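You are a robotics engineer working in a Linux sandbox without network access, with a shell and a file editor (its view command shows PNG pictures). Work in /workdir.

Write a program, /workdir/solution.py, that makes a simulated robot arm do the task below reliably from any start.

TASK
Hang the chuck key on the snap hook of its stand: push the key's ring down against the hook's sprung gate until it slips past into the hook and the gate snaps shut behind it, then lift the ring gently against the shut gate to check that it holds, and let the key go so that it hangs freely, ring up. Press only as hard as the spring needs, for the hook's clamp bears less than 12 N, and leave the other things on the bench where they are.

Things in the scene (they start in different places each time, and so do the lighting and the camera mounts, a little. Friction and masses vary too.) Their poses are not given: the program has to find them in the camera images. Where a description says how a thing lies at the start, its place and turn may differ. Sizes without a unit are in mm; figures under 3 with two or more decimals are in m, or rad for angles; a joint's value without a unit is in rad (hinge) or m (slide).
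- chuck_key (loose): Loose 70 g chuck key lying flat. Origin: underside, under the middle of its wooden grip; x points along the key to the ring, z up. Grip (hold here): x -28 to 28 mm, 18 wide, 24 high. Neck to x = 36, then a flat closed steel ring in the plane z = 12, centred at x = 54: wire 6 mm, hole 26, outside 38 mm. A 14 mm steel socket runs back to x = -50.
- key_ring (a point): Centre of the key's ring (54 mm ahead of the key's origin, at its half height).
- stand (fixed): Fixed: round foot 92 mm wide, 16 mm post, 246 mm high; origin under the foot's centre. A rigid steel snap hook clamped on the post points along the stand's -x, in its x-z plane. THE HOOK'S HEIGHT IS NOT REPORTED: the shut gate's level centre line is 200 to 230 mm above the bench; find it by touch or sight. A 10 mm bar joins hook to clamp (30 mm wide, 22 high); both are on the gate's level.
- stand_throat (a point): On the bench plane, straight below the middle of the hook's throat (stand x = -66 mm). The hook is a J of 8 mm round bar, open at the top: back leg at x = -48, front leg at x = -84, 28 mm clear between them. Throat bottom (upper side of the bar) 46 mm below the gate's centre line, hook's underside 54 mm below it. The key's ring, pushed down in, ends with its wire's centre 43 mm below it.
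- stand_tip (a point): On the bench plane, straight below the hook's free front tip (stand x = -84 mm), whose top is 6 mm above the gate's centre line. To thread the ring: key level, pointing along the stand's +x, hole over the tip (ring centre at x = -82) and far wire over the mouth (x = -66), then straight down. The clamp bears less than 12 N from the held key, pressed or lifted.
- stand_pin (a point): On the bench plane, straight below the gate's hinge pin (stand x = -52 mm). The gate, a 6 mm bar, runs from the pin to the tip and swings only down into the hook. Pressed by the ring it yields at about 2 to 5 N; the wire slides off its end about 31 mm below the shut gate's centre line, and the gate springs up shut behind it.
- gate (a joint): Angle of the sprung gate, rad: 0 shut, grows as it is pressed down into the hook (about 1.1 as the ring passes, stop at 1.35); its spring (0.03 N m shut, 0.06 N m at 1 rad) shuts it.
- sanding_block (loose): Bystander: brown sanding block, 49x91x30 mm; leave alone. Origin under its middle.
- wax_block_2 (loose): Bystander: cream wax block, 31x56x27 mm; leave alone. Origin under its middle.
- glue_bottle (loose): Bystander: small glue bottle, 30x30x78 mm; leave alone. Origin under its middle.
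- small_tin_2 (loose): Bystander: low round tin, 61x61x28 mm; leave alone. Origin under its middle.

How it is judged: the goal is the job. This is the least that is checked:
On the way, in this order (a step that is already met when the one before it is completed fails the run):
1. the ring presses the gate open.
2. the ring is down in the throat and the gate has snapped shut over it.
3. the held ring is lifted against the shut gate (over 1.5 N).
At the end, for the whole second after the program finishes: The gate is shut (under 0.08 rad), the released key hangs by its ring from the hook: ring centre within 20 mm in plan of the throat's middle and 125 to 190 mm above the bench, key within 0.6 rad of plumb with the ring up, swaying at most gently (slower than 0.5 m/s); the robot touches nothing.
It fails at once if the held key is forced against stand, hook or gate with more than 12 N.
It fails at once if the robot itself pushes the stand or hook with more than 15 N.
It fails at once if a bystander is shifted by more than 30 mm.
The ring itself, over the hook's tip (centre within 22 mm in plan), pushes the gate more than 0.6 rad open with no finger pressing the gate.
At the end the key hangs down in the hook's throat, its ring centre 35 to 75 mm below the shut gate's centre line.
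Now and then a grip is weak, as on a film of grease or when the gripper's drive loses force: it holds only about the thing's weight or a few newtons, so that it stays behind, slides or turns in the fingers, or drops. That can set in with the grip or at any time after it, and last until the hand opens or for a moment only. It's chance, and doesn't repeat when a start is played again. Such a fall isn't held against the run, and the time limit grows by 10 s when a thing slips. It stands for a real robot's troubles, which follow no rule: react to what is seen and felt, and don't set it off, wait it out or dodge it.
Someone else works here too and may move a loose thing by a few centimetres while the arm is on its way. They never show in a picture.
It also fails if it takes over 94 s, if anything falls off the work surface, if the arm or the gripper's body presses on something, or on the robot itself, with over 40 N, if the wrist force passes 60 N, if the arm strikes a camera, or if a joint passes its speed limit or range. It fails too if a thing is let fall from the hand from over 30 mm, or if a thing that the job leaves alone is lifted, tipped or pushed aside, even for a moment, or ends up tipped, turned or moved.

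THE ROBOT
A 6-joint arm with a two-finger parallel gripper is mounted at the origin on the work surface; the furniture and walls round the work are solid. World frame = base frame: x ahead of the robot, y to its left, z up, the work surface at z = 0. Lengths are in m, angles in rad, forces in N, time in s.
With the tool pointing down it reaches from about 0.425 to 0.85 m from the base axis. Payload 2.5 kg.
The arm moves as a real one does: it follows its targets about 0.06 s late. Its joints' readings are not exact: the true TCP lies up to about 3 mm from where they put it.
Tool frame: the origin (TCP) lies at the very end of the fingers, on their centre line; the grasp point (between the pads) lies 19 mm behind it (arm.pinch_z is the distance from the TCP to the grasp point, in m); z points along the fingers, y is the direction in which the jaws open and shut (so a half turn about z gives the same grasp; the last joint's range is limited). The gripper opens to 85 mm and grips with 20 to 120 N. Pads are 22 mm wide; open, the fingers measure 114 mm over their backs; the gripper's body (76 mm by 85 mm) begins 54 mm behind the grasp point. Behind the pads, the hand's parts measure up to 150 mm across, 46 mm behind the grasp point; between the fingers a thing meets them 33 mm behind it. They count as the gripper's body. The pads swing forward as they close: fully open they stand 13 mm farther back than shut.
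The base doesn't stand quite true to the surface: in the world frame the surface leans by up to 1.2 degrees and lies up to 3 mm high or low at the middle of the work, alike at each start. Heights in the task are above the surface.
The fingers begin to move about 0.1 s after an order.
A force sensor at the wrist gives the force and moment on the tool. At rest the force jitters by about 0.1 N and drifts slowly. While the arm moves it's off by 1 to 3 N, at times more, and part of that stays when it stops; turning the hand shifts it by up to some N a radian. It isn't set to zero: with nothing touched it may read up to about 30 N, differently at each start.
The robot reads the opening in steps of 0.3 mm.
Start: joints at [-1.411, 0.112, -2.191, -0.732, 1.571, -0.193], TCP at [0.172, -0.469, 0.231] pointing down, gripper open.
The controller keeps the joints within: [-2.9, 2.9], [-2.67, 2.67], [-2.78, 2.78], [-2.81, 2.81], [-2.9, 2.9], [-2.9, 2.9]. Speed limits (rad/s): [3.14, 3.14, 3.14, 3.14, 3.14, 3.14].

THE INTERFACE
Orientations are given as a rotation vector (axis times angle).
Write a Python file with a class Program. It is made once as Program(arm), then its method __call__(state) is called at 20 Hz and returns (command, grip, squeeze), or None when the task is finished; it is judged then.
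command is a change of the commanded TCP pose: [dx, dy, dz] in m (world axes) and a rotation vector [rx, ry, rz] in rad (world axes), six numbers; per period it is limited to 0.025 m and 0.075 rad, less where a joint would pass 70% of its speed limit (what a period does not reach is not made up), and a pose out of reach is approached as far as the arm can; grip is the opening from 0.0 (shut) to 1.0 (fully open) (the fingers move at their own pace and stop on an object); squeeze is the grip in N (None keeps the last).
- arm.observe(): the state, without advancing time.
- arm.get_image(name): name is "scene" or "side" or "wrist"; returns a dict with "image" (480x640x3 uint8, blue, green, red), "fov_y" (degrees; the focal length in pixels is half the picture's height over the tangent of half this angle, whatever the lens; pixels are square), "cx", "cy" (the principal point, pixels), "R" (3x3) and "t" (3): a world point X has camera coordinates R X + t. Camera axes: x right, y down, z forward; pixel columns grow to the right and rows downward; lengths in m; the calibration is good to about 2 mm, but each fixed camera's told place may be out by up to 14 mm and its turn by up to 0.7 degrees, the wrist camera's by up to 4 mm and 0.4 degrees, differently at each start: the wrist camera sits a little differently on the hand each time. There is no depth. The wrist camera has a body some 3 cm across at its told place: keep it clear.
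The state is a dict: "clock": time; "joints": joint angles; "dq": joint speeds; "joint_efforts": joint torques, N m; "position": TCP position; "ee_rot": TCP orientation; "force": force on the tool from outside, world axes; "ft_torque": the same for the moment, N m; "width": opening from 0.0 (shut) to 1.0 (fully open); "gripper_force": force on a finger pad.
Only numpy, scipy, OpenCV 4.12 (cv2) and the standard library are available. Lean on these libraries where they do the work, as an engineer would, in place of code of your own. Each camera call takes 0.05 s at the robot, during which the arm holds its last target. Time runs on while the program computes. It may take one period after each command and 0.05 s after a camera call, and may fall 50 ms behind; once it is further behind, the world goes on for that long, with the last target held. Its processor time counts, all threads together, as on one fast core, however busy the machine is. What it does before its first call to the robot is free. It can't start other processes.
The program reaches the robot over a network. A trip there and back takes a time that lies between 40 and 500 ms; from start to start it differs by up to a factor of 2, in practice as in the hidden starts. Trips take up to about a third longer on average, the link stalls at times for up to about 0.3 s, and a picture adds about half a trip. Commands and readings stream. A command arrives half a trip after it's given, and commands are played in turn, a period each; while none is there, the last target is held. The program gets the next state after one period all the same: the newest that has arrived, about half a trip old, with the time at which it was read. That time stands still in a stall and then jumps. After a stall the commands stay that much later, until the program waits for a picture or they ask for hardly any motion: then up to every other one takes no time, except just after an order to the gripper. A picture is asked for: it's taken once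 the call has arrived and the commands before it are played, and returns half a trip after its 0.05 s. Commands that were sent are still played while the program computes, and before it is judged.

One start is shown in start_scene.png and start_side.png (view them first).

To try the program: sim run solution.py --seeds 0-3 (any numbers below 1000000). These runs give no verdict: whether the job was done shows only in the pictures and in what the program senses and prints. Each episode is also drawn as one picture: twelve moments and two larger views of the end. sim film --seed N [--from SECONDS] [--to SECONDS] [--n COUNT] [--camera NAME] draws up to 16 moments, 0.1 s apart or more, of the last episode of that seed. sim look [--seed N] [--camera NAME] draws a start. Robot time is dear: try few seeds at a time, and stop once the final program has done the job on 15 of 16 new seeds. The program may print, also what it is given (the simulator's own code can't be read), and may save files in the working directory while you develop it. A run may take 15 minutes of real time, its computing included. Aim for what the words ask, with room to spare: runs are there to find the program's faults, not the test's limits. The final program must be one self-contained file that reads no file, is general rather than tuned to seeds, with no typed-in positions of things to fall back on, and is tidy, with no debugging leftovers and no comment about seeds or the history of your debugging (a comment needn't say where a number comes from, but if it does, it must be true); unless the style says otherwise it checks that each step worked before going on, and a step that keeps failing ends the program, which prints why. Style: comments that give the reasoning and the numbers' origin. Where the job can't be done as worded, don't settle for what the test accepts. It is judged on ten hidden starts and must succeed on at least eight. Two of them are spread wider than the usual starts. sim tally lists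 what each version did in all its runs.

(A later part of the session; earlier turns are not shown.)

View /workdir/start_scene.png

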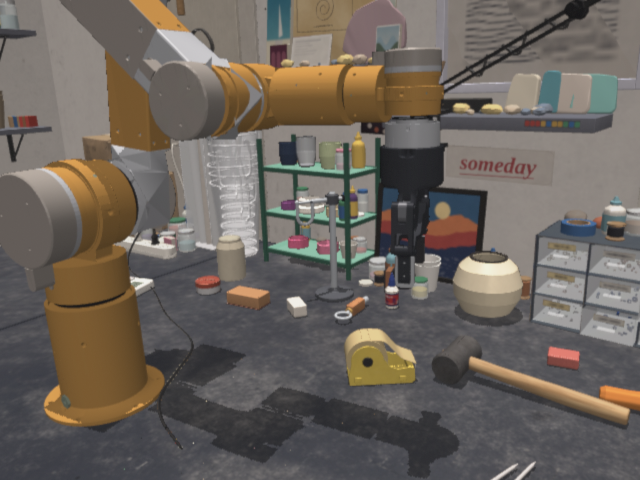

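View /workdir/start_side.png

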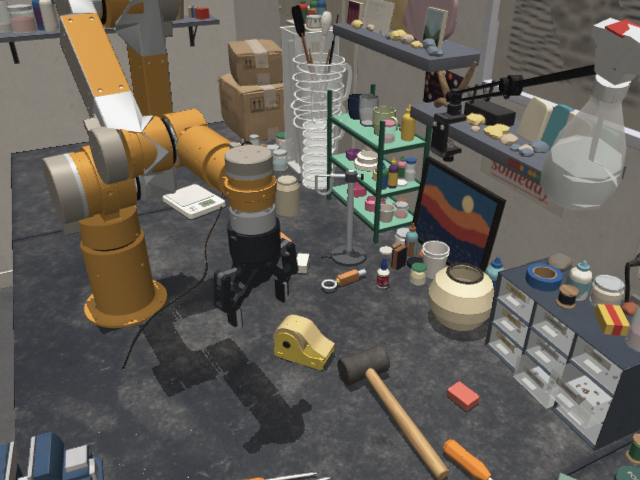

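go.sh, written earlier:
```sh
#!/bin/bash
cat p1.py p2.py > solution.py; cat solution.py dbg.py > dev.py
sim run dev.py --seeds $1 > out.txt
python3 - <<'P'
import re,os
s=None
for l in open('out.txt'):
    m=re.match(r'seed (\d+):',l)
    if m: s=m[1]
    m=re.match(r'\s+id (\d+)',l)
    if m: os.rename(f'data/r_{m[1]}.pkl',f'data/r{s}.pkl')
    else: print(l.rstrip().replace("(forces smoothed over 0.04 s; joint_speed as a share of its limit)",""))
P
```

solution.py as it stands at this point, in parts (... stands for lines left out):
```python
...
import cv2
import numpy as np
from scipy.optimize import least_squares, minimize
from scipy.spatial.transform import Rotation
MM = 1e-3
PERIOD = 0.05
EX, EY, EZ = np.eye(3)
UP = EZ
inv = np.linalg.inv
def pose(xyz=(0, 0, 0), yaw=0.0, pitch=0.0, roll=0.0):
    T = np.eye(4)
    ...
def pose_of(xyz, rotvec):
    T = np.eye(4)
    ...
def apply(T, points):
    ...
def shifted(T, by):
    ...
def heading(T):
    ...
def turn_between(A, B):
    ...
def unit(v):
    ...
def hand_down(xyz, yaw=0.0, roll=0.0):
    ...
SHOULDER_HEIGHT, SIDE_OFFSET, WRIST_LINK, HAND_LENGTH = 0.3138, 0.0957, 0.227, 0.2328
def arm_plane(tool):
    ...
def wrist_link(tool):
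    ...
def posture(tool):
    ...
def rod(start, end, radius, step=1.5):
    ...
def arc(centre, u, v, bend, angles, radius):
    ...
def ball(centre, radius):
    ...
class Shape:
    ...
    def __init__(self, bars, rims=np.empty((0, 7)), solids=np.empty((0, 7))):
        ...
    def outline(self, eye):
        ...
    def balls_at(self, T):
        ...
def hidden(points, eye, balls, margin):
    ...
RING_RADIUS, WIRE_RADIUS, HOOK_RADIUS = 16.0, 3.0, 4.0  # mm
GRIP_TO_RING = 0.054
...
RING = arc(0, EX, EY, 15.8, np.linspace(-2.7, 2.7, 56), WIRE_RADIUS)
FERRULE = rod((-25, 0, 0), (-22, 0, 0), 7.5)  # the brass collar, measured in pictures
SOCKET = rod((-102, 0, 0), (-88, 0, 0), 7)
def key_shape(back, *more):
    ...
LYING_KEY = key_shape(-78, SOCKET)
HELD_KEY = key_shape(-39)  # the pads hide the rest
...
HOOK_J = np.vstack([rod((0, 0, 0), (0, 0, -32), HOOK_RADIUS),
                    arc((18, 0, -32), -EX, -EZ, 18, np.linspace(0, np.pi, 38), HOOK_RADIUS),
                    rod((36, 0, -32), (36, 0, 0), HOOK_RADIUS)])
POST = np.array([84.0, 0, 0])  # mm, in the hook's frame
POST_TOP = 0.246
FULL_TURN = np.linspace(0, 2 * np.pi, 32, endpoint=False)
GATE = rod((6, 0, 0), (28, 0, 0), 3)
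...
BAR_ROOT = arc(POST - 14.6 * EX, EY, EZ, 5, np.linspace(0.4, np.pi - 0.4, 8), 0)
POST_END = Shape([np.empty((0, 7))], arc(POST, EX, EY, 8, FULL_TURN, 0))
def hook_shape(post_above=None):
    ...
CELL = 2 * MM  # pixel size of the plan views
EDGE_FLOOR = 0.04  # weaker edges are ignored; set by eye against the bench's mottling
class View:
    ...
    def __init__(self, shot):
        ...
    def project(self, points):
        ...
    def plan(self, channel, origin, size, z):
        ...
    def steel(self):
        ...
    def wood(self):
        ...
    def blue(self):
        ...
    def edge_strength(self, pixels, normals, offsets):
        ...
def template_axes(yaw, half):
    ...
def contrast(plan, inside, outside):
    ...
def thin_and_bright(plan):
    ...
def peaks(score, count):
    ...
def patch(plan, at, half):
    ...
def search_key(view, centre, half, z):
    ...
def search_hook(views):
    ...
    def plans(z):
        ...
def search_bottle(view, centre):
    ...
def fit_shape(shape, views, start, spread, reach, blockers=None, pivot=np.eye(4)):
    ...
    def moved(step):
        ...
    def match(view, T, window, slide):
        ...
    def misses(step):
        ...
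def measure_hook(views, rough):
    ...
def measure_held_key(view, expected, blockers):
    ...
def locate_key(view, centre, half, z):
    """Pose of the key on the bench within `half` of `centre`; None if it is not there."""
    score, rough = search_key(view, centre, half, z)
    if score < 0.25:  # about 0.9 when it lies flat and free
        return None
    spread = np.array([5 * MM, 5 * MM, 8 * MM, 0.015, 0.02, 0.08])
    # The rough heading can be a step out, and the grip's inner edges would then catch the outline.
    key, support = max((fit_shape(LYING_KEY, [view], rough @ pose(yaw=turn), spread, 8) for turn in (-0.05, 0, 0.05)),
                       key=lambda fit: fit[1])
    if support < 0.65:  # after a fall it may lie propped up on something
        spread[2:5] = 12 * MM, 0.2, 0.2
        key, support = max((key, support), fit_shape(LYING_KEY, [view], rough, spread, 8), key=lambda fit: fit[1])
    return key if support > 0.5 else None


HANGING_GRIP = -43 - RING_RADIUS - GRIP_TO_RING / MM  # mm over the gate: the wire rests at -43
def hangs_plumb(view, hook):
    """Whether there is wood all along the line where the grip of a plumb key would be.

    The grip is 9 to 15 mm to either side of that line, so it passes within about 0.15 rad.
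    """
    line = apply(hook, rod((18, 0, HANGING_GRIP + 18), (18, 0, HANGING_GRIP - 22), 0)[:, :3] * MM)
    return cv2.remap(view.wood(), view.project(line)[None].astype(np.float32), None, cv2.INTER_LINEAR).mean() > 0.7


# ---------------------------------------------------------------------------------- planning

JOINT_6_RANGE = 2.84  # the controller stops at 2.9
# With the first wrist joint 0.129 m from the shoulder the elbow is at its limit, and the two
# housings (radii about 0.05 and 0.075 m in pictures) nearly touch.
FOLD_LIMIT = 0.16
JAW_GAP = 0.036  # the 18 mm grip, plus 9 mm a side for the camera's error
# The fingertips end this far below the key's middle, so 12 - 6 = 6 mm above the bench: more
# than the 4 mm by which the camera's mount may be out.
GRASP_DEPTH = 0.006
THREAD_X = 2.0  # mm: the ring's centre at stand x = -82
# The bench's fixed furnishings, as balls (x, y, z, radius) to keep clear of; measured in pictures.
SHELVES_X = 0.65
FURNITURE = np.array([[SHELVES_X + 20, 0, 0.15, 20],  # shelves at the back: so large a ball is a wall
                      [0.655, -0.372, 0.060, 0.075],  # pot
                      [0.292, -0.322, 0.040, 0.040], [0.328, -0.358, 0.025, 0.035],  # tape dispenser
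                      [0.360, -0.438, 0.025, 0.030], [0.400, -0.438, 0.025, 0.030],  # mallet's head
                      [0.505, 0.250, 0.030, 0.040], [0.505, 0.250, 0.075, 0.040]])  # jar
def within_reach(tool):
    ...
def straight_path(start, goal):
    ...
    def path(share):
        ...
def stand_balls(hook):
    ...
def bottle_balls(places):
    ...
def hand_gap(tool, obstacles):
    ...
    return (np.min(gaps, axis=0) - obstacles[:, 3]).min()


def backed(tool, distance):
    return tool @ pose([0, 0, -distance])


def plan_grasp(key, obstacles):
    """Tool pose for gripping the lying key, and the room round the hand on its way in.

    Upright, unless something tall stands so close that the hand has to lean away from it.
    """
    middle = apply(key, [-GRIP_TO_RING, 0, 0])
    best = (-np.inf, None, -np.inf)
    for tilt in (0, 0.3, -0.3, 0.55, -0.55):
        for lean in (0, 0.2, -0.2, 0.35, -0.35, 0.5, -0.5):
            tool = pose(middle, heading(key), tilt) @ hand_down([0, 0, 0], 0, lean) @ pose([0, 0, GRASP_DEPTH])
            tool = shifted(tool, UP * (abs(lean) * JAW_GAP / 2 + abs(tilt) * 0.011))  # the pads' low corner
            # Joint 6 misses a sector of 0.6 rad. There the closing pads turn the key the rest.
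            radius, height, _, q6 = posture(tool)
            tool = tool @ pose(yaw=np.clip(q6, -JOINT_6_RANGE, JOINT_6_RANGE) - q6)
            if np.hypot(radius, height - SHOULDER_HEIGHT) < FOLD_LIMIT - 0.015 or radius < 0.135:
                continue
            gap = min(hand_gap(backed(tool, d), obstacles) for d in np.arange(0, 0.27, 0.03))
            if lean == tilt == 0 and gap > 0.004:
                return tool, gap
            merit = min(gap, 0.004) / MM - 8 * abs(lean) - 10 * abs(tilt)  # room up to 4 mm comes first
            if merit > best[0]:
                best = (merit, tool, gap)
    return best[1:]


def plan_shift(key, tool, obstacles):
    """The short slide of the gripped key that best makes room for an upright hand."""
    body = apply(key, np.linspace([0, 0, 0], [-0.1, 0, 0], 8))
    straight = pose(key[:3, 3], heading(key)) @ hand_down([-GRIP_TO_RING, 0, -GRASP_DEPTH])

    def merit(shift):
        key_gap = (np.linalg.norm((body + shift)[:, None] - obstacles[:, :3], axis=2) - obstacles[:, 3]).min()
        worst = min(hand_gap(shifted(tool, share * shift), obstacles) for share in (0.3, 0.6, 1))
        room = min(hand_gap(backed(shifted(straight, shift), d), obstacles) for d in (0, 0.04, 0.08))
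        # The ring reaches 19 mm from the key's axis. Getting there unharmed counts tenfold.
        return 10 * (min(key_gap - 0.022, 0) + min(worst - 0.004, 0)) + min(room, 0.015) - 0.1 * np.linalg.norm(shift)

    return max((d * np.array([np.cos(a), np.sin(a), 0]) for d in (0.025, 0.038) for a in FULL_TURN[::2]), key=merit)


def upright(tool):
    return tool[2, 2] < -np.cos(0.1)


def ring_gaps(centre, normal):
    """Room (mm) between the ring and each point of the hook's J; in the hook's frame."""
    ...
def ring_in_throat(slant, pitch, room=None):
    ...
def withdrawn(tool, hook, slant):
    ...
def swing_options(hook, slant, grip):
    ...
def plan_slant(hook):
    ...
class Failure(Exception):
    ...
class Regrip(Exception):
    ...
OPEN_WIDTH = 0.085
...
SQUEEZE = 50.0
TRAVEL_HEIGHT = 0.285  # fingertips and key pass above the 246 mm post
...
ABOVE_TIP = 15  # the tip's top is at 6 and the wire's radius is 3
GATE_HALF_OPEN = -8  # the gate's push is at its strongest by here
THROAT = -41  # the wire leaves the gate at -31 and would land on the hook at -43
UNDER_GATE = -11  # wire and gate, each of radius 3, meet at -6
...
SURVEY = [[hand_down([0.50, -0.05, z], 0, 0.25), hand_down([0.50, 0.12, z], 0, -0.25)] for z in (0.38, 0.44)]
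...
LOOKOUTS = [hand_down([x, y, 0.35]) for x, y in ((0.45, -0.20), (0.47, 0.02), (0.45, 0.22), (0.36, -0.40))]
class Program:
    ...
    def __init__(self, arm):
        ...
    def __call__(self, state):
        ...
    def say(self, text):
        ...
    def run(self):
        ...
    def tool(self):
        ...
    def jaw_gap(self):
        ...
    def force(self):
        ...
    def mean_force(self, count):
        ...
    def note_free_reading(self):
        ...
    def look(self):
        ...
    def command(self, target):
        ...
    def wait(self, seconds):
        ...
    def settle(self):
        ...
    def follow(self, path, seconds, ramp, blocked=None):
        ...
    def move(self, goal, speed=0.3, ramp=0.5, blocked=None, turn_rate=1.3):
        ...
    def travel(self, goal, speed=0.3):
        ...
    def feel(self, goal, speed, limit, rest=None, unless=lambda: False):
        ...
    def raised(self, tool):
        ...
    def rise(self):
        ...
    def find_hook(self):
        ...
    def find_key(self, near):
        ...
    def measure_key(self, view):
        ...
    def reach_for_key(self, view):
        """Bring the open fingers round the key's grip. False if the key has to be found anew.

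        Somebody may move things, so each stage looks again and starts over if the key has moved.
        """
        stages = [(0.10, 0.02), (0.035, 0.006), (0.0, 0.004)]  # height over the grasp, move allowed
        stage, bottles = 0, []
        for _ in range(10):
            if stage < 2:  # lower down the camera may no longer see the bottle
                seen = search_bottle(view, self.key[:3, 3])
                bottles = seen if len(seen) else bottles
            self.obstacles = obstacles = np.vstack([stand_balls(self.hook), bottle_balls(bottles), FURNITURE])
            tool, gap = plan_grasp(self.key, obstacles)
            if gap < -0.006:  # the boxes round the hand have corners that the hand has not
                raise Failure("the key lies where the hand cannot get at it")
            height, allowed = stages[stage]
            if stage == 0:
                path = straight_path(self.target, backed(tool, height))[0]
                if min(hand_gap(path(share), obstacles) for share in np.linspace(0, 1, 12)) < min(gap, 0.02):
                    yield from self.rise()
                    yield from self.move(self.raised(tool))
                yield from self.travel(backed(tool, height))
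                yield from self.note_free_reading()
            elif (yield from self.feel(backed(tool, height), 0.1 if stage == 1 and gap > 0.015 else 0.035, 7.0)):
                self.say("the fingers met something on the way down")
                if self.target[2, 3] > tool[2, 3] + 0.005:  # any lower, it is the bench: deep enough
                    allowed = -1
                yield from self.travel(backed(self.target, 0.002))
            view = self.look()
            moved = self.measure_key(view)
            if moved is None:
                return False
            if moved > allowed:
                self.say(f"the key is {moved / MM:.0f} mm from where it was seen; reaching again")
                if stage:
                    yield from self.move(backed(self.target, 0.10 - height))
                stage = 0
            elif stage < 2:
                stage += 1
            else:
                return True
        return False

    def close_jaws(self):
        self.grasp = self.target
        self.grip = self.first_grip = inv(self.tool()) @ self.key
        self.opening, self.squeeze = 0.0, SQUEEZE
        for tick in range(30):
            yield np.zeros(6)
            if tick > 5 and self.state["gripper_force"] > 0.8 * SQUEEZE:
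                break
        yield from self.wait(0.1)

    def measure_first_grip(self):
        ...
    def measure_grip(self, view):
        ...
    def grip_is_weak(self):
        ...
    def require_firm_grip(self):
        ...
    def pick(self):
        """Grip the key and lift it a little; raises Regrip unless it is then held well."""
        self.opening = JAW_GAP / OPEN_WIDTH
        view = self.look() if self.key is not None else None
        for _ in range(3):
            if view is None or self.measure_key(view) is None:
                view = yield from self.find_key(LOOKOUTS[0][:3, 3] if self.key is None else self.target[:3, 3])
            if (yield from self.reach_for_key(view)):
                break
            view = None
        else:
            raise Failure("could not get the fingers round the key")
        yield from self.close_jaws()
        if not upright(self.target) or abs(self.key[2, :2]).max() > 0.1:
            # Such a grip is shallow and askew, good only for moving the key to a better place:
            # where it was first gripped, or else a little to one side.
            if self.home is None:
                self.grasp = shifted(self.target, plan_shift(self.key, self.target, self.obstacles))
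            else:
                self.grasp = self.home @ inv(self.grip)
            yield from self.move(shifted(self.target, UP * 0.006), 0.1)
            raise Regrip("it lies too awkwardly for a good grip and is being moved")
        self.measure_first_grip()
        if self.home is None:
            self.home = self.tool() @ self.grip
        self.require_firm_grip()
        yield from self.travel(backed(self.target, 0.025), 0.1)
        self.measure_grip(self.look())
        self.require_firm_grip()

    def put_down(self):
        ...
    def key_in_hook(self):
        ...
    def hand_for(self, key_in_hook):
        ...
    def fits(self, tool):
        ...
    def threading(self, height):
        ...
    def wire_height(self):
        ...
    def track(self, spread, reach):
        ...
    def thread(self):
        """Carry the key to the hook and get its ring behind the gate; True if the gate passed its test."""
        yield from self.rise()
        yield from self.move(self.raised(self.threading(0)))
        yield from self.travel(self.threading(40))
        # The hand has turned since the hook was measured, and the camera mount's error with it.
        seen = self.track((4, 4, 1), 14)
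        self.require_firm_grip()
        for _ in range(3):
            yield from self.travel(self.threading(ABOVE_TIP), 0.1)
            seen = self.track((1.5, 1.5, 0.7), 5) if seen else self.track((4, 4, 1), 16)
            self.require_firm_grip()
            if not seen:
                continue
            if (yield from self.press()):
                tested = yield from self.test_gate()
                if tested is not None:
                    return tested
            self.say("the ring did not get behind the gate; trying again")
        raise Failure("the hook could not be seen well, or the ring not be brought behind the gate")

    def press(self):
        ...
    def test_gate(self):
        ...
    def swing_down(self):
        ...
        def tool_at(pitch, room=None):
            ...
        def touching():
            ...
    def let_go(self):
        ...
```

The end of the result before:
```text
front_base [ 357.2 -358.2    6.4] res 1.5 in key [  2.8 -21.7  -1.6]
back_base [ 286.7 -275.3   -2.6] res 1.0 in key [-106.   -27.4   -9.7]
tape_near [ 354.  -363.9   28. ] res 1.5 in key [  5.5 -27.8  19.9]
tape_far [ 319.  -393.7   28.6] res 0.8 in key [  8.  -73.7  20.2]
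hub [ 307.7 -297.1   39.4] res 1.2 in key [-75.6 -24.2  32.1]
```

```bash
cd /workdir && cat > dist.py <<'E'
import pickle,glob,re
from solution import *
np.set_printoptions(precision=1,suppress=True)
for f in sorted(glob.glob('data/r[0-9]*.pkl'),key=lambda f:int(re.findall(r'\d+',f)[0])):
    L=pickle.load(open(f,'rb')); k=[x for x in L['fits'] if x[1]=='lying']
    if not k: continue
    T=k[0][4]; m=apply(T,[-.054,0,0]); tool=pose(m,heading(T))@hand_down([0,0,-.006])
    k2=[x for x in k if x[0]<16][-1][4]
    print(f,m[:2]*1e3,round(np.degrees(heading(T))),'gap disp %.0f'%(hand_gap(tool,FURNITURE[2:4])*1e3),'move',(k2-T)[:2,3]*1e3)
E
python3 dist.py
```

```text
data/r0.pkl [ 511.5 -180.5] -99 gap disp 162 move [ 1.6 -2.6]
data/r1.pkl [ 502.7 -228. ] -106 gap disp 131 move [-0.3 -0.6]
data/r2.pkl [ 514.9 -185.2] -49 gap disp 153 move [17.3 -7.6]
data/r3.pkl [ 381.4 -215.9] -67 gap disp 40 move [-0.2 -0.7]
data/r4.pkl [ 475.8 -310.4] 67 gap disp 68 move [-1.8 -1.8]
data/r5.pkl [ 411.4 -255.5] -87 gap disp 34 move [ 0.4 -0.8]
data/r6.pkl [ 465.9 -259.8] -156 gap disp 89 move [-0.3 -0.3]
data/r7.pkl [ 522.6 -310. ] -63 gap disp 103 move [ 0.2 -0.9]
data/r8.pkl [ 428.8 -199.7] 123 gap disp 78 move [-0.5 -0.6]
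data/r9.pkl [ 483.6 -343.4] 171 gap disp 82 move [ 0.3 -0.3]
data/r10.pkl [ 376.7 -224.2] 40 gap disp 57 move [-2.7 -4.8]
data/r11.pkl [ 484.6 -194.2] -150 gap disp 119 move [-0.1 -1.3]
data/r12.pkl [ 415.  -293.8] 91 gap disp 22 move [ 0.4 -0.3]
data/r13.pkl [ 482.3 -185.5] -129 gap disp 134 move [ 0.7 -0.4]
data/r14.pkl [ 426.6 -175.2] -146 gap disp 93 move [ 0.1 -0. ]
data/r15.pkl [ 394.  -204.1] -92 gap disp 67 move [-0.4 -1. ]
data/r16.pkl [ 528.8 -286.5] -172 gap disp 119 move [-0.3 -0.5]
data/r17.pkl [ 408.3 -259.6] 72 gap disp 44 move [-0.2 -0.5]
data/r18.pkl [ 445.  -164.5] -29 gap disp 113 move [-0.1 -0.6]
data/r19.pkl [ 511.6 -199.9] 68 gap disp 158 move [ 0.1 -1.1]
data/r20.pkl [ 465.1 -201.1] 67 gap disp 122 move [0.7 0.2]
data/r21.pkl [ 498.8 -230.4] -89 gap disp 119 move [-1.7 -2.9]
data/r22.pkl [ 463.  -167.9] 62 gap disp 145 move [ 0.  -0.9]
data/r23.pkl [ 540.1 -254.9] 61 gap disp 153 move [-0.1 -0. ]
data/r25.pkl [ 496.  -363.1] -112 gap disp 72 move [ 3.4 -5.7]
data/r26.pkl [ 421.1 -260.5] 144 gap disp 43 move [ 5.7 -7.5]
data/r27.pkl [ 466.1 -329.1] 148 gap disp 59 move [-29.3  21. ]
data/r38.pkl [ 532.5 -267.3] 143 gap disp 127 move [  6.6 -36.6]
data/r41.pkl [ 557.  -330.6] 56 gap disp 141 move [ -0.1 -14. ]
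data/r53.pkl [ 522.  -183.8] -2 gap disp 172 move [-1.9 -2.6]
data/r59.pkl [434.6 -95.8] 82 gap disp 180 move [ -7.2 -18.1]
data/r106.pkl [ 538.7 -367.1] 117 gap disp 116 move [-1.4 -3.4]
data/r108.pkl [ 353.2 -277.8] -53 gap disp -21 move [-13.1 -22. ]
```

```bash
cd /workdir && cp p2.py p2_before_drag.py && python3 - <<'E'
s=open('p2.py').read()
def rep(a,b):
    global s
    assert s.count(a)==1,(s.count(a),a)
    s=s.replace(a,b)
rep('''    # The rough heading can be a step out, and the grip's inner edges would then catch the outline.
    key, support = max((fit_shape(LYING_KEY, [view], rough @ pose(yaw=turn), spread, 8) for turn in (-0.05, 0, 0.05)),
                       key=lambda fit: fit[1])
''','''    # The rough heading can be 0.2 rad out beside something yellow, and the outline would then catch
    # on the grip's inner edges. Such a fit gets a support of about 0.65, the right one about 0.9.
    key, support = rough, 0.0
    for turn in sorted(np.linspace(-0.25, 0.25, 11), key=abs):
        key, support = max((key, support), fit_shape(LYING_KEY, [view], rough @ pose(yaw=turn), spread, 8),
                           key=lambda fit: fit[1])
        if support > 0.8:
            break
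''')
rep('[0.292, -0.322, 0.040, 0.040], [0.328, -0.358, 0.025, 0.035],','[0.287, -0.314, 0.040, 0.040], [0.320, -0.356, 0.020, 0.035],')
a=s.index('def plan_shift'); b=s.index('def upright')
s=s[:a]+'''def plan_drag(key, obstacles):
    """Tool pose with a corner of the shut fingertips in the ring's hole, and the room round the hand.

    Square on, the fingertips do not fit the 26 mm hole. Tilted by 0.55 rad and 6 mm deep they fill
    only 13 by 16 mm of it. This needs no room beside the key.
    """
    tools = [pose(key[:3, 3] - UP * GRASP_DEPTH, yaw, tilt) @ hand_down([-np.sign(tilt) * PAD_WIDTH / 2, 0, 0])
             for yaw in FULL_TURN for tilt in (0.55, -0.55)]
    options = [(tool, approach_gap(tool, obstacles)) for tool in tools
               if within_reach(tool) and within_reach(backed(tool, 0.27))]
    return max(options, key=lambda option: option[1], default=(None, -np.inf))


def plan_shift(key, tool, obstacles, dragged=False):
    """The short slide of the gripped, or dragged, key that best makes room for an upright hand."""
    def merit(shift):
        # A dragged key trails behind its ring, pointing away from where its grip lay.
        axis = key[:3, 0] * GRIP_TO_RING + dragged * shift
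        goal = pose(key[:3, 3] + shift, np.arctan2(axis[1], axis[0]))
        body = apply(goal, np.linspace([0, 0, 0], [-0.1, 0, 0], 8))
        key_gap = (np.linalg.norm(body[:, None] - obstacles[:, :3], axis=2) - obstacles[:, 3]).min()
        worst = min(hand_gap(shifted(tool, share * shift), obstacles) for share in (0.3, 0.6, 1))
        straight = goal @ hand_down([-GRIP_TO_RING, 0, -GRASP_DEPTH])
        room = min(hand_gap(backed(straight, d), obstacles) for d in (0, 0.04, 0.08))
        # The ring reaches 19 mm from the key's axis. Getting there unharmed counts tenfold.
        return 10 * (min(key_gap - 0.022, 0) + min(worst - 0.004, 0)) + min(room, 0.015) - 0.1 * np.linalg.norm(shift)

    # Dragging goes forwards or sideways only, and farther, for at first it merely turns the key.
    angles = heading(key) + np.linspace(-np.pi / 2, np.pi / 2, 9) if dragged else FULL_TURN[::2]
    distances = (0.06, 0.09) if dragged else (0.025, 0.038)
    return max((d * np.array([np.cos(a), np.sin(a), 0]) for d in distances for a in angles), key=merit)


'''+s[b:]
rep('''def plan_grasp(key''','''def approach_gap(tool, obstacles):
    """The same as hand_gap, for the whole way in along the fingers from travel height."""
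    return min(hand_gap(backed(tool, d), obstacles) for d in np.arange(0, 0.27, 0.03))


def plan_grasp(key''')
rep("gap = min(hand_gap(backed(tool, d), obstacles) for d in np.arange(0, 0.27, 0.03))\n            if lean","gap = approach_gap(tool, obstacles)\n            if lean")
rep("abs(tilt) * 0.011))","abs(tilt) * PAD_WIDTH / 2))")
rep("JAW_GAP = 0.036 ","PAD_WIDTH = 0.022\nJAW_GAP = 0.036 ")
rep('''            if gap < -0.006:  # the boxes round the hand have corners that the hand has not
                raise Failure("the key lies where the hand cannot get at it")
''','''            if gap < LEAST_GAP:
                yield from self.drag_clear()
                return False
''')
rep("THREAD_X = 2.0","LEAST_GAP = -0.006  # below zero, for the balls and the boxes round the hand are cut generously\nTHREAD_X = 2.0")
rep("stages = [(0.10, 0.02), (0.035, 0.006), (0.0, 0.004)]","stages = [(0.10, 0.02), (0.035, 0.007), (0.0, 0.007)]")
rep('''    def close_jaws(self):''','''    def drag_clear(self):
        """Draw the key by its ring away from something that leaves no room for a finger beside it."""
        self.say("there is no room for the fingers beside the key; dragging it clear")
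        tool, gap = plan_drag(self.key, self.obstacles)
        if gap < LEAST_GAP:
            raise Failure("the key lies where the hand cannot get at it")
        from_ring = shifted(tool, -self.key[:3, 3])
        yield from self.rise()
        self.opening = 0.0
        yield from self.move(self.raised(tool))
        yield from self.travel(backed(tool, 0.07))
        moved = self.measure_key(self.look())
        if moved is not None and moved < 0.015:
            tool = shifted(from_ring, self.key[:3, 3])
            yield from self.travel(backed(tool, 0.02), 0.1)
            yield from self.feel(tool, 0.02, 3.0)
            pull = plan_shift(self.key, tool, self.obstacles, dragged=True)
            yield from self.feel(shifted(self.target, pull + UP * MM), 0.06, 7.0)
            yield from self.move(backed(self.target, 0.03), 0.1)
        yield from self.rise()
        self.opening = JAW_GAP / OPEN_WIDTH

    def close_jaws(self):''')
rep("        for _ in range(3):\n            if view is None or","        for _ in range(4):\n            if view is None or")
open('p2.py','w').write(s)
E
cat p1.py p2.py > solution.py; cat > t_off.py <<'E'
import pickle,glob,re,time
from solution import *
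import solution
np.set_printoptions(precision=1,suppress=True)
worst=[]
for f in sorted(glob.glob('data/r[0-9]*.pkl'),key=lambda f:int(re.findall(r'\d+',f)[0])):
    L=pickle.load(open(f,'rb')); best={}
    for x in L['fits']:
        if x[1]=='lying' and x[5]>best.get(x[2],(0,0))[1]: best[x[2]]=(x[4],x[5])
    row=[]
    for i,(T,q) in list(best.items())[:8]:
        v=View(L['views'][i]); qs=[]
        def spy(*a,_f=fit_shape):
            r=_f(*a); qs.append(r[1]); return r
        solution.fit_shape=spy
        t=time.process_time(); k=locate_key(v,T[:3,3],0.13,T[2,3]); t=time.process_time()-t
        row.append('None' if k is None else f'{q:.2f}>{max(qs):.2f}/{len(qs)}/{np.degrees(heading(inv(T)@k)):+.1f}')
    print(f[5:-4],*row)
L=pickle.load(open('data/r108.pkl','rb')); key=[f for f in L['fits'] if f[1]=='lying'][-1]; hook=key[-1]; key=key[4]
ob=np.vstack([stand_balls(hook),FURNITURE])
t=time.process_time(); print(plan_grasp(key,ob)[1]); tool,g=plan_drag(key,ob); print(g,tool[:3,3]*1e3,tool[:3,2]*10,posture(tool),plan_shift(key,tool,ob,True)*1e3,time.process_time()-t)
E
OMP_NUM_THREADS=1 python3 t_off.py
```

```text
r0 1.00>1.00/1/+0.0 0.96>0.96/1/+0.0 0.91>0.91/1/-0.0 0.89>0.88/1/-0.0 0.65>0.74/11/+16.7 1.00>1.00/1/+0.0 0.93>0.93/1/+0.0 0.94>0.94/1/+0.0
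r1 0.98>0.98/1/+0.0 0.99>0.99/1/-0.0 0.97>0.97/1/-0.0
r2 0.99>0.99/1/+0.0 0.96>0.97/1/-0.0 0.79>0.79/11/+0.0 0.75>0.76/11/+0.0 0.90>0.90/1/+0.0 0.90>0.90/1/+0.0 0.92>0.93/1/+0.0 0.91>0.90/1/-0.0
r3 0.92>0.93/1/+0.0 0.95>0.95/1/-0.0 0.90>0.90/1/-0.0 0.89>0.89/1/+0.0
r4 0.99>0.99/1/-0.0 0.86>0.86/1/-0.0 0.86>0.87/1/+0.0 0.81>0.81/2/+0.0 0.89>0.89/1/-0.0 0.90>0.90/1/-0.0 0.88>0.88/1/+0.0 0.84>0.85/2/+0.0
r5 0.79>0.80/1/-0.0 0.88>0.86/1/-0.2 0.83>0.84/1/+0.0 0.87>0.87/1/+0.0 0.84>0.84/1/-0.0 0.87>0.87/1/+0.0
r6 0.80>0.82/2/-0.7 0.83>0.85/1/+0.5 0.88>0.88/1/-0.0
r7 0.94>0.94/1/+0.0 0.94>0.95/1/-0.0 0.87>0.86/1/-0.0 0.98>0.98/1/+0.0 0.97>0.97/1/+0.0 0.92>0.92/1/+0.0 0.88>0.87/1/-0.0 0.98>0.98/1/+0.0
r8 0.95>0.94/1/+0.0 0.91>0.91/1/+0.0 0.89>0.89/1/-0.0
r9 0.86>0.86/1/+0.0 0.78>0.82/2/-0.7 0.85>0.80/1/+0.7 0.88>0.87/1/+0.0
r10 0.91>0.91/1/+0.0 0.93>0.93/1/+0.0 0.91>0.90/1/-0.0 0.88>0.87/1/-0.0
r11 0.97>0.98/1/+0.0 0.88>0.86/1/+0.0 0.70>0.81/1/+0.9
r12 0.89>0.89/1/-0.0 0.89>0.88/1/+0.0 0.87>0.87/1/-0.0
r13 0.95>0.95/1/-0.0 1.00>1.00/1/-0.0 0.93>0.92/1/+0.0 0.91>0.91/1/-0.0
r14 0.91>0.91/1/-0.0 0.91>0.91/1/+0.0 0.91>0.91/1/-0.0
r15 0.99>0.99/1/+0.0 0.93>0.93/1/-0.0 0.85>0.86/1/-0.0
r16 0.98>0.98/1/+0.0 0.85>0.86/1/+0.0 0.87>0.87/1/-0.0 0.87>0.82/1/+0.3
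r17 0.95>0.96/1/+0.0 0.92>0.91/1/+0.0 0.88>0.88/1/-0.0 0.94>0.93/1/-0.0 0.91>0.91/1/+0.0 0.90>0.90/1/-0.0 0.88>0.89/1/+0.0
r18 1.00>1.00/1/-0.0 0.97>0.97/1/+0.0 0.90>0.90/1/+0.0 0.90>0.90/1/-0.0 0.99>0.99/1/+0.0 0.97>0.97/1/-0.0 0.91>0.91/1/+0.0 0.90>0.90/1/-0.0
r19 0.91>0.91/1/-0.0 0.89>0.89/1/+0.0 0.87>0.87/1/-0.0
r20 0.96>0.98/1/-0.0 0.92>0.93/1/+0.0 0.88>0.87/2/+0.0 0.90>0.90/1/-0.0
r21 1.00>1.00/1/+0.0 0.83>0.83/1/+0.0 0.88>0.87/1/+0.0 0.88>0.88/1/+0.0 0.88>0.83/1/+0.6 0.86>0.87/1/-0.1 0.97>0.97/1/-0.0 0.89>0.89/1/+0.1
r22 0.90>0.90/1/+0.0 0.91>0.90/1/-0.0 0.89>0.89/1/-0.0
r23 0.85>0.85/1/+0.0 0.85>0.85/1/-0.0 0.88>0.88/1/+0.0 0.86>0.86/1/+0.0
r25 0.91>0.91/1/-0.1 0.89>0.89/1/+0.0 0.90>0.90/1/+0.0 0.90>0.90/1/+0.0
r26 0.95>0.94/1/-0.0 0.98>0.98/1/+0.0 0.89>0.88/1/-0.0 0.90>0.90/1/+0.0
r27 0.99>0.99/1/+0.0 0.92>0.92/1/-0.0 0.84>0.84/1/-0.0 0.86>0.86/1/-0.0 0.85>0.85/1/-0.0
r38 0.97>0.97/1/+0.0 0.86>0.84/1/+0.0 0.93>0.93/1/+0.0 0.85>0.84/1/-0.0 0.69>0.67/11/-0.0
r41 0.96>0.96/1/+0.0 0.85>0.85/1/+0.0 0.79>0.79/11/+0.0 0.72>0.72/11/-0.0 0.91>0.90/3/-0.0 0.90>0.90/1/+0.0 0.89>0.89/1/+0.0 0.86>0.86/1/+0.0
r53 1.00>1.00/1/+0.0 0.93>0.93/1/+0.0 0.92>0.92/1/+0.0 0.91>0.91/1/+0.0
r59 0.97>0.97/1/+0.0 0.93>0.92/1/-0.0 0.88>0.86/1/+0.1 0.83>0.82/1/-0.0
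r106 0.91>0.91/1/+0.0 0.91>0.91/1/+0.0 0.91>0.91/1/+0.0 0.66>0.90/1/+2.7
r108 1.00>1.00/1/+0.0 0.66>0.93/3/+14.6 0.93>0.92/3/+0.0
-0.015333772633086665
-0.004690185376099585 [ 365.  -348.     7.5] [-4.3 -2.9 -8.5] (np.float64(0.31135583771895187), np.float64(0.24178343092454832), np.float64(1.0417910025770747), np.float64(1.8770263072474063)) [ 89.2 -12.    0. ] 0.3281186410000032
```

```bash
cd /workdir && ./go.sh 106,108 && python3 an.py 108 fits 4 | head -30
```

```text
seed 106: ran (58.53 s, 1.27 s of it while the program computed)
  peaks : {'wrist_N': 6.36, 'joint_speed': 0.55}
  printed:
    [  8.3 s] hook's tip at [ 0.537 -0.047  0.207], heading -0.03; threading at a slant of 0.73
    [ 18.6 s] the key needs a new grip: it lies too awkwardly for a good grip and is being moved
    [ 43.1 s] lifted the ring with 4.2 N
    [ 52.6 s] letting go 0.57 rad from plumb, the grip 14 mm above where it will hang
    [ 57.2 s] done: the gate held and the key hangs
seed 108: stopped at 23.05 s: the arm or the gripper's body pressed on something with over 40 N (arm wrist2 on boom_arm c6) (23.05 s, 0.74 s of it while the program computed)
  peaks : {'wrist_N': 4.63, 'joint_speed': 0.4}; upsets: ['chuck_key was moved 27 mm at 10.5 s']
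  printed:
    [  8.1 s] hook's tip at [ 0.434 -0.003  0.21 ], heading -0.12; threading at a slant of -1.05
    [ 11.6 s] the key is 26 mm from where it was seen; reaching again
    [ 11.6 s] there is no room for the fingers beside the key; dragging it clear
seed 106 drawn, picture: /workdir/pics/film_83_106.png
seed 108 drawn, picture: /workdir/pics/film_83_108.png
2 run
  8.1 v3 hook  q=0.72 [434.2  -3.  210.1  -6.6   0.6   0.1] d [-0.3  0.2  1.1] 
  8.1 v3 end   q=0.59 [434.3  -3.1 240.2  -6.6   0.6   0.1] d [-0.3  0.  -5.8] 
  8.1 v3 hook  q=0.71 [434.1  -3.  210.   -6.6   0.6   0.1] d [-0.1  0.  -0. ] 
  9.5 v4 lying q=1.00 [ 385.9 -320.8    5.2  -52.7    0.1    0. ] d [-2.1 -1.8 -6.8] 
  9.5 v4 lying q=1.00 [ 385.9 -320.8    5.2  -52.7   -0.     0. ] d [-2.1 -1.8 -6.8] 
  9.5 v4 lying q=1.00 [ 385.9 -320.8    5.2  -52.7   -0.1    0. ] d [-2.1 -1.8 -6.8] 
 11.5 v5 lying q=0.66 [ 372.1 -342.9    9.2  -67.5    0.1   -0.3] d [2.2 2.  4. ] 
 11.5 v5 lying q=0.66 [ 372.2 -342.8    9.3  -63.5    0.2   -0.3] d [2.3 2.  4.1] 
 11.5 v5 lying q=0.66 [ 372.2 -342.8    9.3  -63.4    0.1   -0.3] d [2.3 2.  4.1] 
 13.1 v6 lying q=0.62 [ 373.  -342.8    8.3  -61.6   -0.3   -0.1] d [ 0.9  0.1 -0.9] 
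 13.1 v6 lying q=0.63 [ 373.  -342.8    8.3  -57.8   -0.3   -0.2] d [ 0.9  0.1 -0.9] 
 13.1 v6 lying q=0.93 [ 372.8 -342.8    7.8  -52.7   -0.5   -0.4] d [ 0.6  0.  -1.4]
```

```bash
cd /workdir && sim film --seed 108 --from 12 --to 23.05 --n 12 --camera side; sim film --seed 108 --from 17 --to 23.05 --n 12 --camera scene
```

View /workdir/pics/film_83_108.png

```text
picture: /workdir/pics/part_4_108.png
picture: /workdir/pics/part_5_108.png
```

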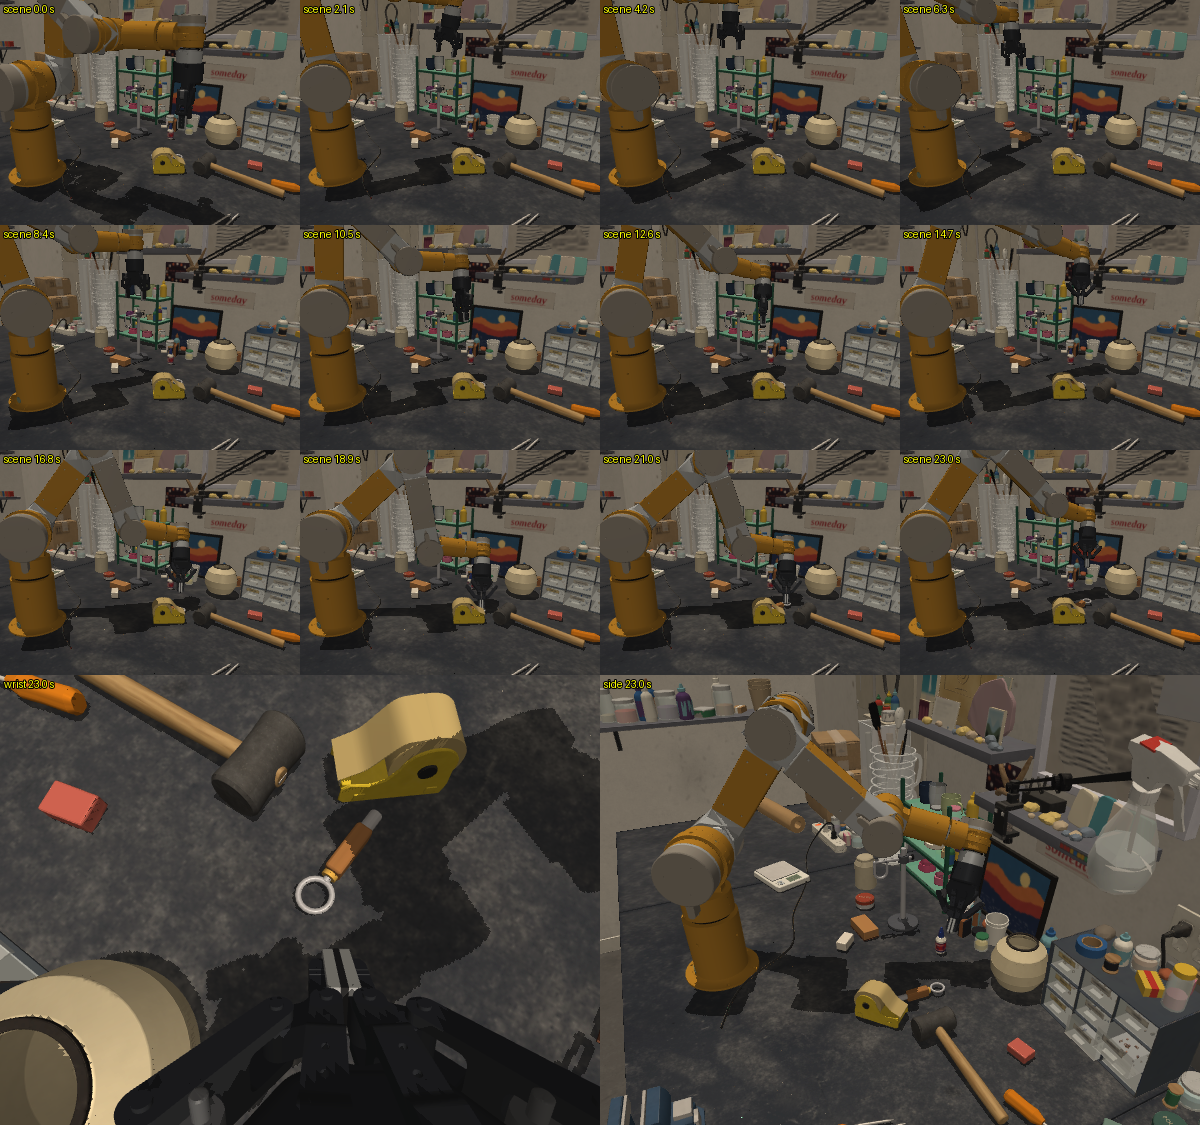

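```bash
cd /workdir && python3 - <<'E'
import pickle,cv2,numpy as np
d=pickle.load(open('data/s0.pkl','rb'))
print(type(d), d.keys() if isinstance(d,dict) else [type(x) for x in d])
E
ls; 
```

```text
<class 'tuple'> [<class 'list'>, <class 'list'>]
an.py
balls.txt
data
dbg.py
dev.py
disp.py
dist.py
go.sh
kin.py
kin2.py
m.png
m106.png
m2.png
m3.png
out.txt
p1.py
p2.py
p2_before_drag.py
pics
probe.py
probe2.py
probe3.py
scan.py
solution.py
start_scene.png
start_side.png
t.py
t2.py
t3.py
t4.py
t5.py
t_off.py
tri2.py
vis.py
```

```bash
cd /workdir && cat probe.py; python3 - <<'E'
import pickle,cv2,numpy as np
d=pickle.load(open('data/s0.pkl','rb'))
for l in d:
    print(len(l))
    for x in l[:8]: print(type(x), [ (y if isinstance(y,str) else type(y)) for y in x] )
E
```

```text
import numpy as np, cv2, pickle, time
from scipy.spatial.transform import Rotation as Ro
def down(yaw,tilt=0,roll=0):
    # tool x along yaw, z down; tilt: fingers lean toward tool x
    return Ro.from_euler('z',yaw)*Ro.from_euler('x',np.pi)*Ro.from_euler('y',tilt)*Ro.from_euler('x',roll)
class Program:
    def __init__(s, arm):
        s.arm=arm; s.log=[]; s.ims=[]
        st=arm.observe(); s.p=st['position'].copy(); s.R=Ro.from_rotvec(st['ee_rot'])
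        s.g=s.run()
    def move(s,p,R):
        p0,R0=s.p.copy(),s.R; rv=(R*R0.inv()).as_rotvec()
        n=int(max(np.linalg.norm(p-p0)/0.012,np.linalg.norm(rv)/0.03,5))
        for i in range(1,n+1):
            u=i/n;u=u*u*(3-2*u)
            pn=p0+(p-p0)*u;Rn=Ro.from_rotvec(rv*u)*R0
            c=np.r_[pn-s.p,(Rn*s.R.inv()).as_rotvec()];s.p,s.R=pn,Rn
            yield c
        for i in range(10): yield np.zeros(6)
        st=s.st
        0 and print(np.round(p,3),np.round(st['position']-p,4),np.round((Ro.from_rotvec(st['ee_rot'])*R.inv()).as_rotvec(),4),np.round(st['joints'],2),np.round(st['force'],1))
    def pic(s):
        d={c:s.arm.get_image(c) for c in ('wrist','side','scene')}; d['st']=s.arm.observe(); s.ims.append(d)
    def run(s):
        for p,R in [((0.45,-0.26,0.33),down(0)),((0.50,-0.10,0.38),down(0)),((0.50,0.18,0.38),down(0))]:
            yield from s.move(np.array(p),R); s.pic()
    def __call__(s,st):
        s.st=st; s.log.append(st)
        try: return next(s.g),1.0,None
        except StopIteration:
            print(int(abs(s.log[0]['force'][0])*1e5));pickle.dump((s.log,s.ims),open('data/s_%d.pkl'%int(abs(s.log[0]['force'][0])*1e5),'wb')); return None
108
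<class 'dict'> ['clock', 'joints', 'dq', 'joint_efforts', 'position', 'ee_rot', 'force', 'ft_torque', 'gripper_force', 'width']
<class 'dict'> ['clock', 'joints', 'dq', 'joint_efforts', 'position', 'ee_rot', 'force', 'ft_torque', 'gripper_force', 'width']
<class 'dict'> ['clock', 'joints', 'dq', 'joint_efforts', 'position', 'ee_rot', 'force', 'ft_torque', 'gripper_force', 'width']
<class 'dict'> ['clock', 'joints', 'dq', 'joint_efforts', 'position', 'ee_rot', 'force', 'ft_torque', 'gripper_force', 'width']
<class 'dict'> ['clock', 'joints', 'dq', 'joint_efforts', 'position', 'ee_rot', 'force', 'ft_torque', 'gripper_force', 'width']
<class 'dict'> ['clock', 'joints', 'dq', 'joint_efforts', 'position', 'ee_rot', 'force', 'ft_torque', 'gripper_force', 'width']
<class 'dict'> ['clock', 'joints', 'dq', 'joint_efforts', 'position', 'ee_rot', 'force', 'ft_torque', 'gripper_force', 'width']
<class 'dict'> ['clock', 'joints', 'dq', 'joint_efforts', 'position', 'ee_rot', 'force', 'ft_torque', 'gripper_force', 'width']
3
<class 'dict'> ['wrist', 'side', 'scene', 'st']
<class 'dict'> ['wrist', 'side', 'scene', 'st']
<class 'dict'> ['wrist', 'side', 'scene', 'st']
```

```bash
cd /workdir && cat > boom.py <<'E'
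import pickle
from solution import *
d=pickle.load(open('data/s0.pkl','rb'))[1][2]
out=[]
for c,(x0,y0) in (('scene',(340,0)),('side',(340,0))):
    im=d[c]['image']; print(c,View(d[c]).eye)
    k=3; big=cv2.resize(im[y0:y0+300,x0:x0+300],None,fx=k,fy=k,interpolation=cv2.INTER_CUBIC)
    out.append((255*(big/255)**.7).astype(np.uint8))
cv2.imwrite('m.png',np.hstack(out))
E
python3 boom.py
```

View /workdir/m.png

```text
scene [-0.38135921 -0.8114481   0.45632756]
side [-0.05159958 -1.14899781  0.80332022]
```

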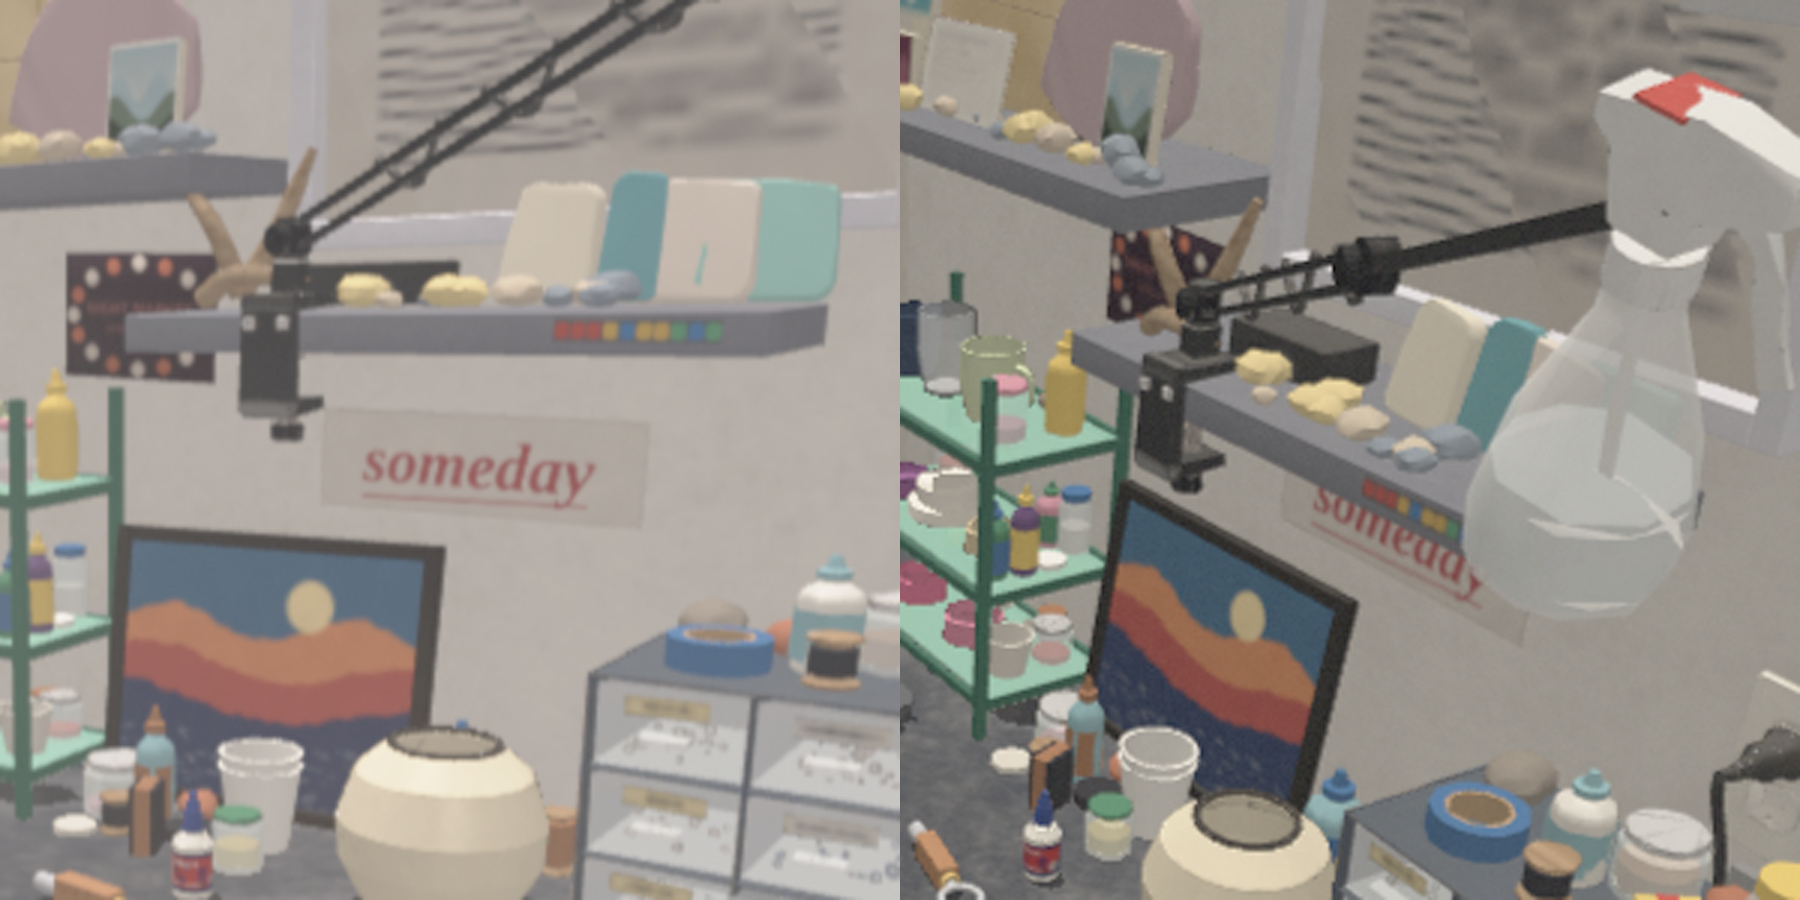

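```bash
cd /workdir && cat > boom2.py <<'E'
import pickle
from solution import *
np.set_printoptions(precision=0,suppress=True)
d=pickle.load(open('data/s0.pkl','rb'))[1][2]
V=[View(d['scene']),View(d['side'])]
P=dict(knob=[(287,432),(1186,483)],pivot=[(287,235),(1197,303)],shelf=[(127,315),(1074,335)],clampfront=[(242,298),(1145,357)],
 rod1=[(415,180),(1247,315)],rod2=[(530,108),(1292,308)],rod3=[(668,22),(1352,298)],racktop=[(17,403),(989,382)],pot=[(445,742),(1246,818)],dots=[(563,331),(1369,487)],
 bottle=[(155,708),(1088,678)],cup=[(260,752),(1158,748)],drawers=[(590,675),(1348,815)])
for n,p in P.items():
    px=[np.array([(p[0][0])/3+340-.5,p[0][1]/3-.5]),np.array([(p[1][0]-900)/3+340-.5,p[1][1]/3-.5])]
    r=least_squares(lambda X:np.concatenate([v.project(X[None])[0]-q for v,q in zip(V,px)]),[.7,-.3,.3])
    print(n,r.x*1e3,'res',abs(r.fun).max().round(1))
E
python3 boom2.py
```

```text
knob [ 661. -272.  329.] res 0.5
pivot [ 658. -273.  460.] res 0.9
shelf [ 642. -156.  410.] res 1.0
clampfront [ 635. -252.  421.] res 0.6
rod1 [ 607. -384.  489.] res 0.5
rod2 [ 567. -467.  521.] res 0.4
rod3 [ 531. -548.  553.] res 0.5
racktop [627. -65. 349.] res 0.4
pot [ 625. -408.  135.] res 0.0
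dots [ 643. -465.  398.] res 0.2
bottle [ 667. -158.  113.] res 0.3
cup [ 675. -245.   89.] res 0.2
drawers [ 626. -500.  191.] res 0.3
```

```bash
cd /workdir && cat > boom3.py <<'E'
import pickle
from solution import *
np.set_printoptions(precision=0,suppress=True)
D=[pickle.load(open(f'data/s{i}.pkl','rb'))[1][2] for i in range(12)]
P=dict(knob=[(287,432),(1186,483)],pivot=[(287,235),(1197,303)],shelf=[(127,315),(1074,335)],clampfront=[(242,298),(1145,357)],
 rod1=[(415,180),(1247,315)],rod2=[(530,108),(1292,308)],racktop=[(17,403),(989,382)],pot=[(445,742),(1246,818)],dots=[(563,331),(1369,487)],
 bottle=[(155,708),(1088,678)],cup=[(260,752),(1158,748)],drawers=[(590,675),(1348,815)])
g=lambda d,c: cv2.cvtColor(d[c]['image'],cv2.COLOR_BGR2GRAY)
for n,p in P.items():
    px=[np.array([(p[0][0])/3+340-.5,p[0][1]/3-.5]),np.array([(p[1][0]-900)/3+340-.5,p[1][1]/3-.5])]
    obs=[]
    for d in D:
        for c,q in zip(('scene','side'),px):
            t=cv2.getRectSubPix(g(D[0],c),(25,25),tuple(q)); w=cv2.getRectSubPix(g(d,c),(125,125),tuple(q))
            _,s,_,l=cv2.minMaxLoc(cv2.matchTemplate(w,t,cv2.TM_CCOEFF_NORMED))
            if s>.7: obs.append((View(d[c]),q+np.array(l)-50))
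    r=least_squares(lambda X:np.concatenate([v.project(X[None])[0]-q for v,q in obs]),[.7,-.3,.3],loss='soft_l1',f_scale=8)
    print(n,r.x*1e3,len(obs),'rms',r.fun.std().round(1))
E
python3 boom3.py
```

```text
knob [ 693. -238.  321.] 24 rms 3.7
pivot [ 689. -237.  456.] 24 rms 3.8
shelf [ 673. -116.  404.] 24 rms 3.5
clampfront [ 663. -218.  416.] 24 rms 3.6
rod1 [ 635. -355.  487.] 24 rms 3.9
rod2 [ 593. -439.  520.] 24 rms 8.1
racktop [655. -24. 340.] 24 rms 3.4
pot [ 655. -381.  121.] 24 rms 3.7
dots [ 674. -437.  393.] 24 rms 9.5
bottle [ 701. -121.   97.] 24 rms 3.3
cup [ 706. -213.   74.] 24 rms 3.4
drawers [ 657. -475.  179.] 24 rms 3.9
```

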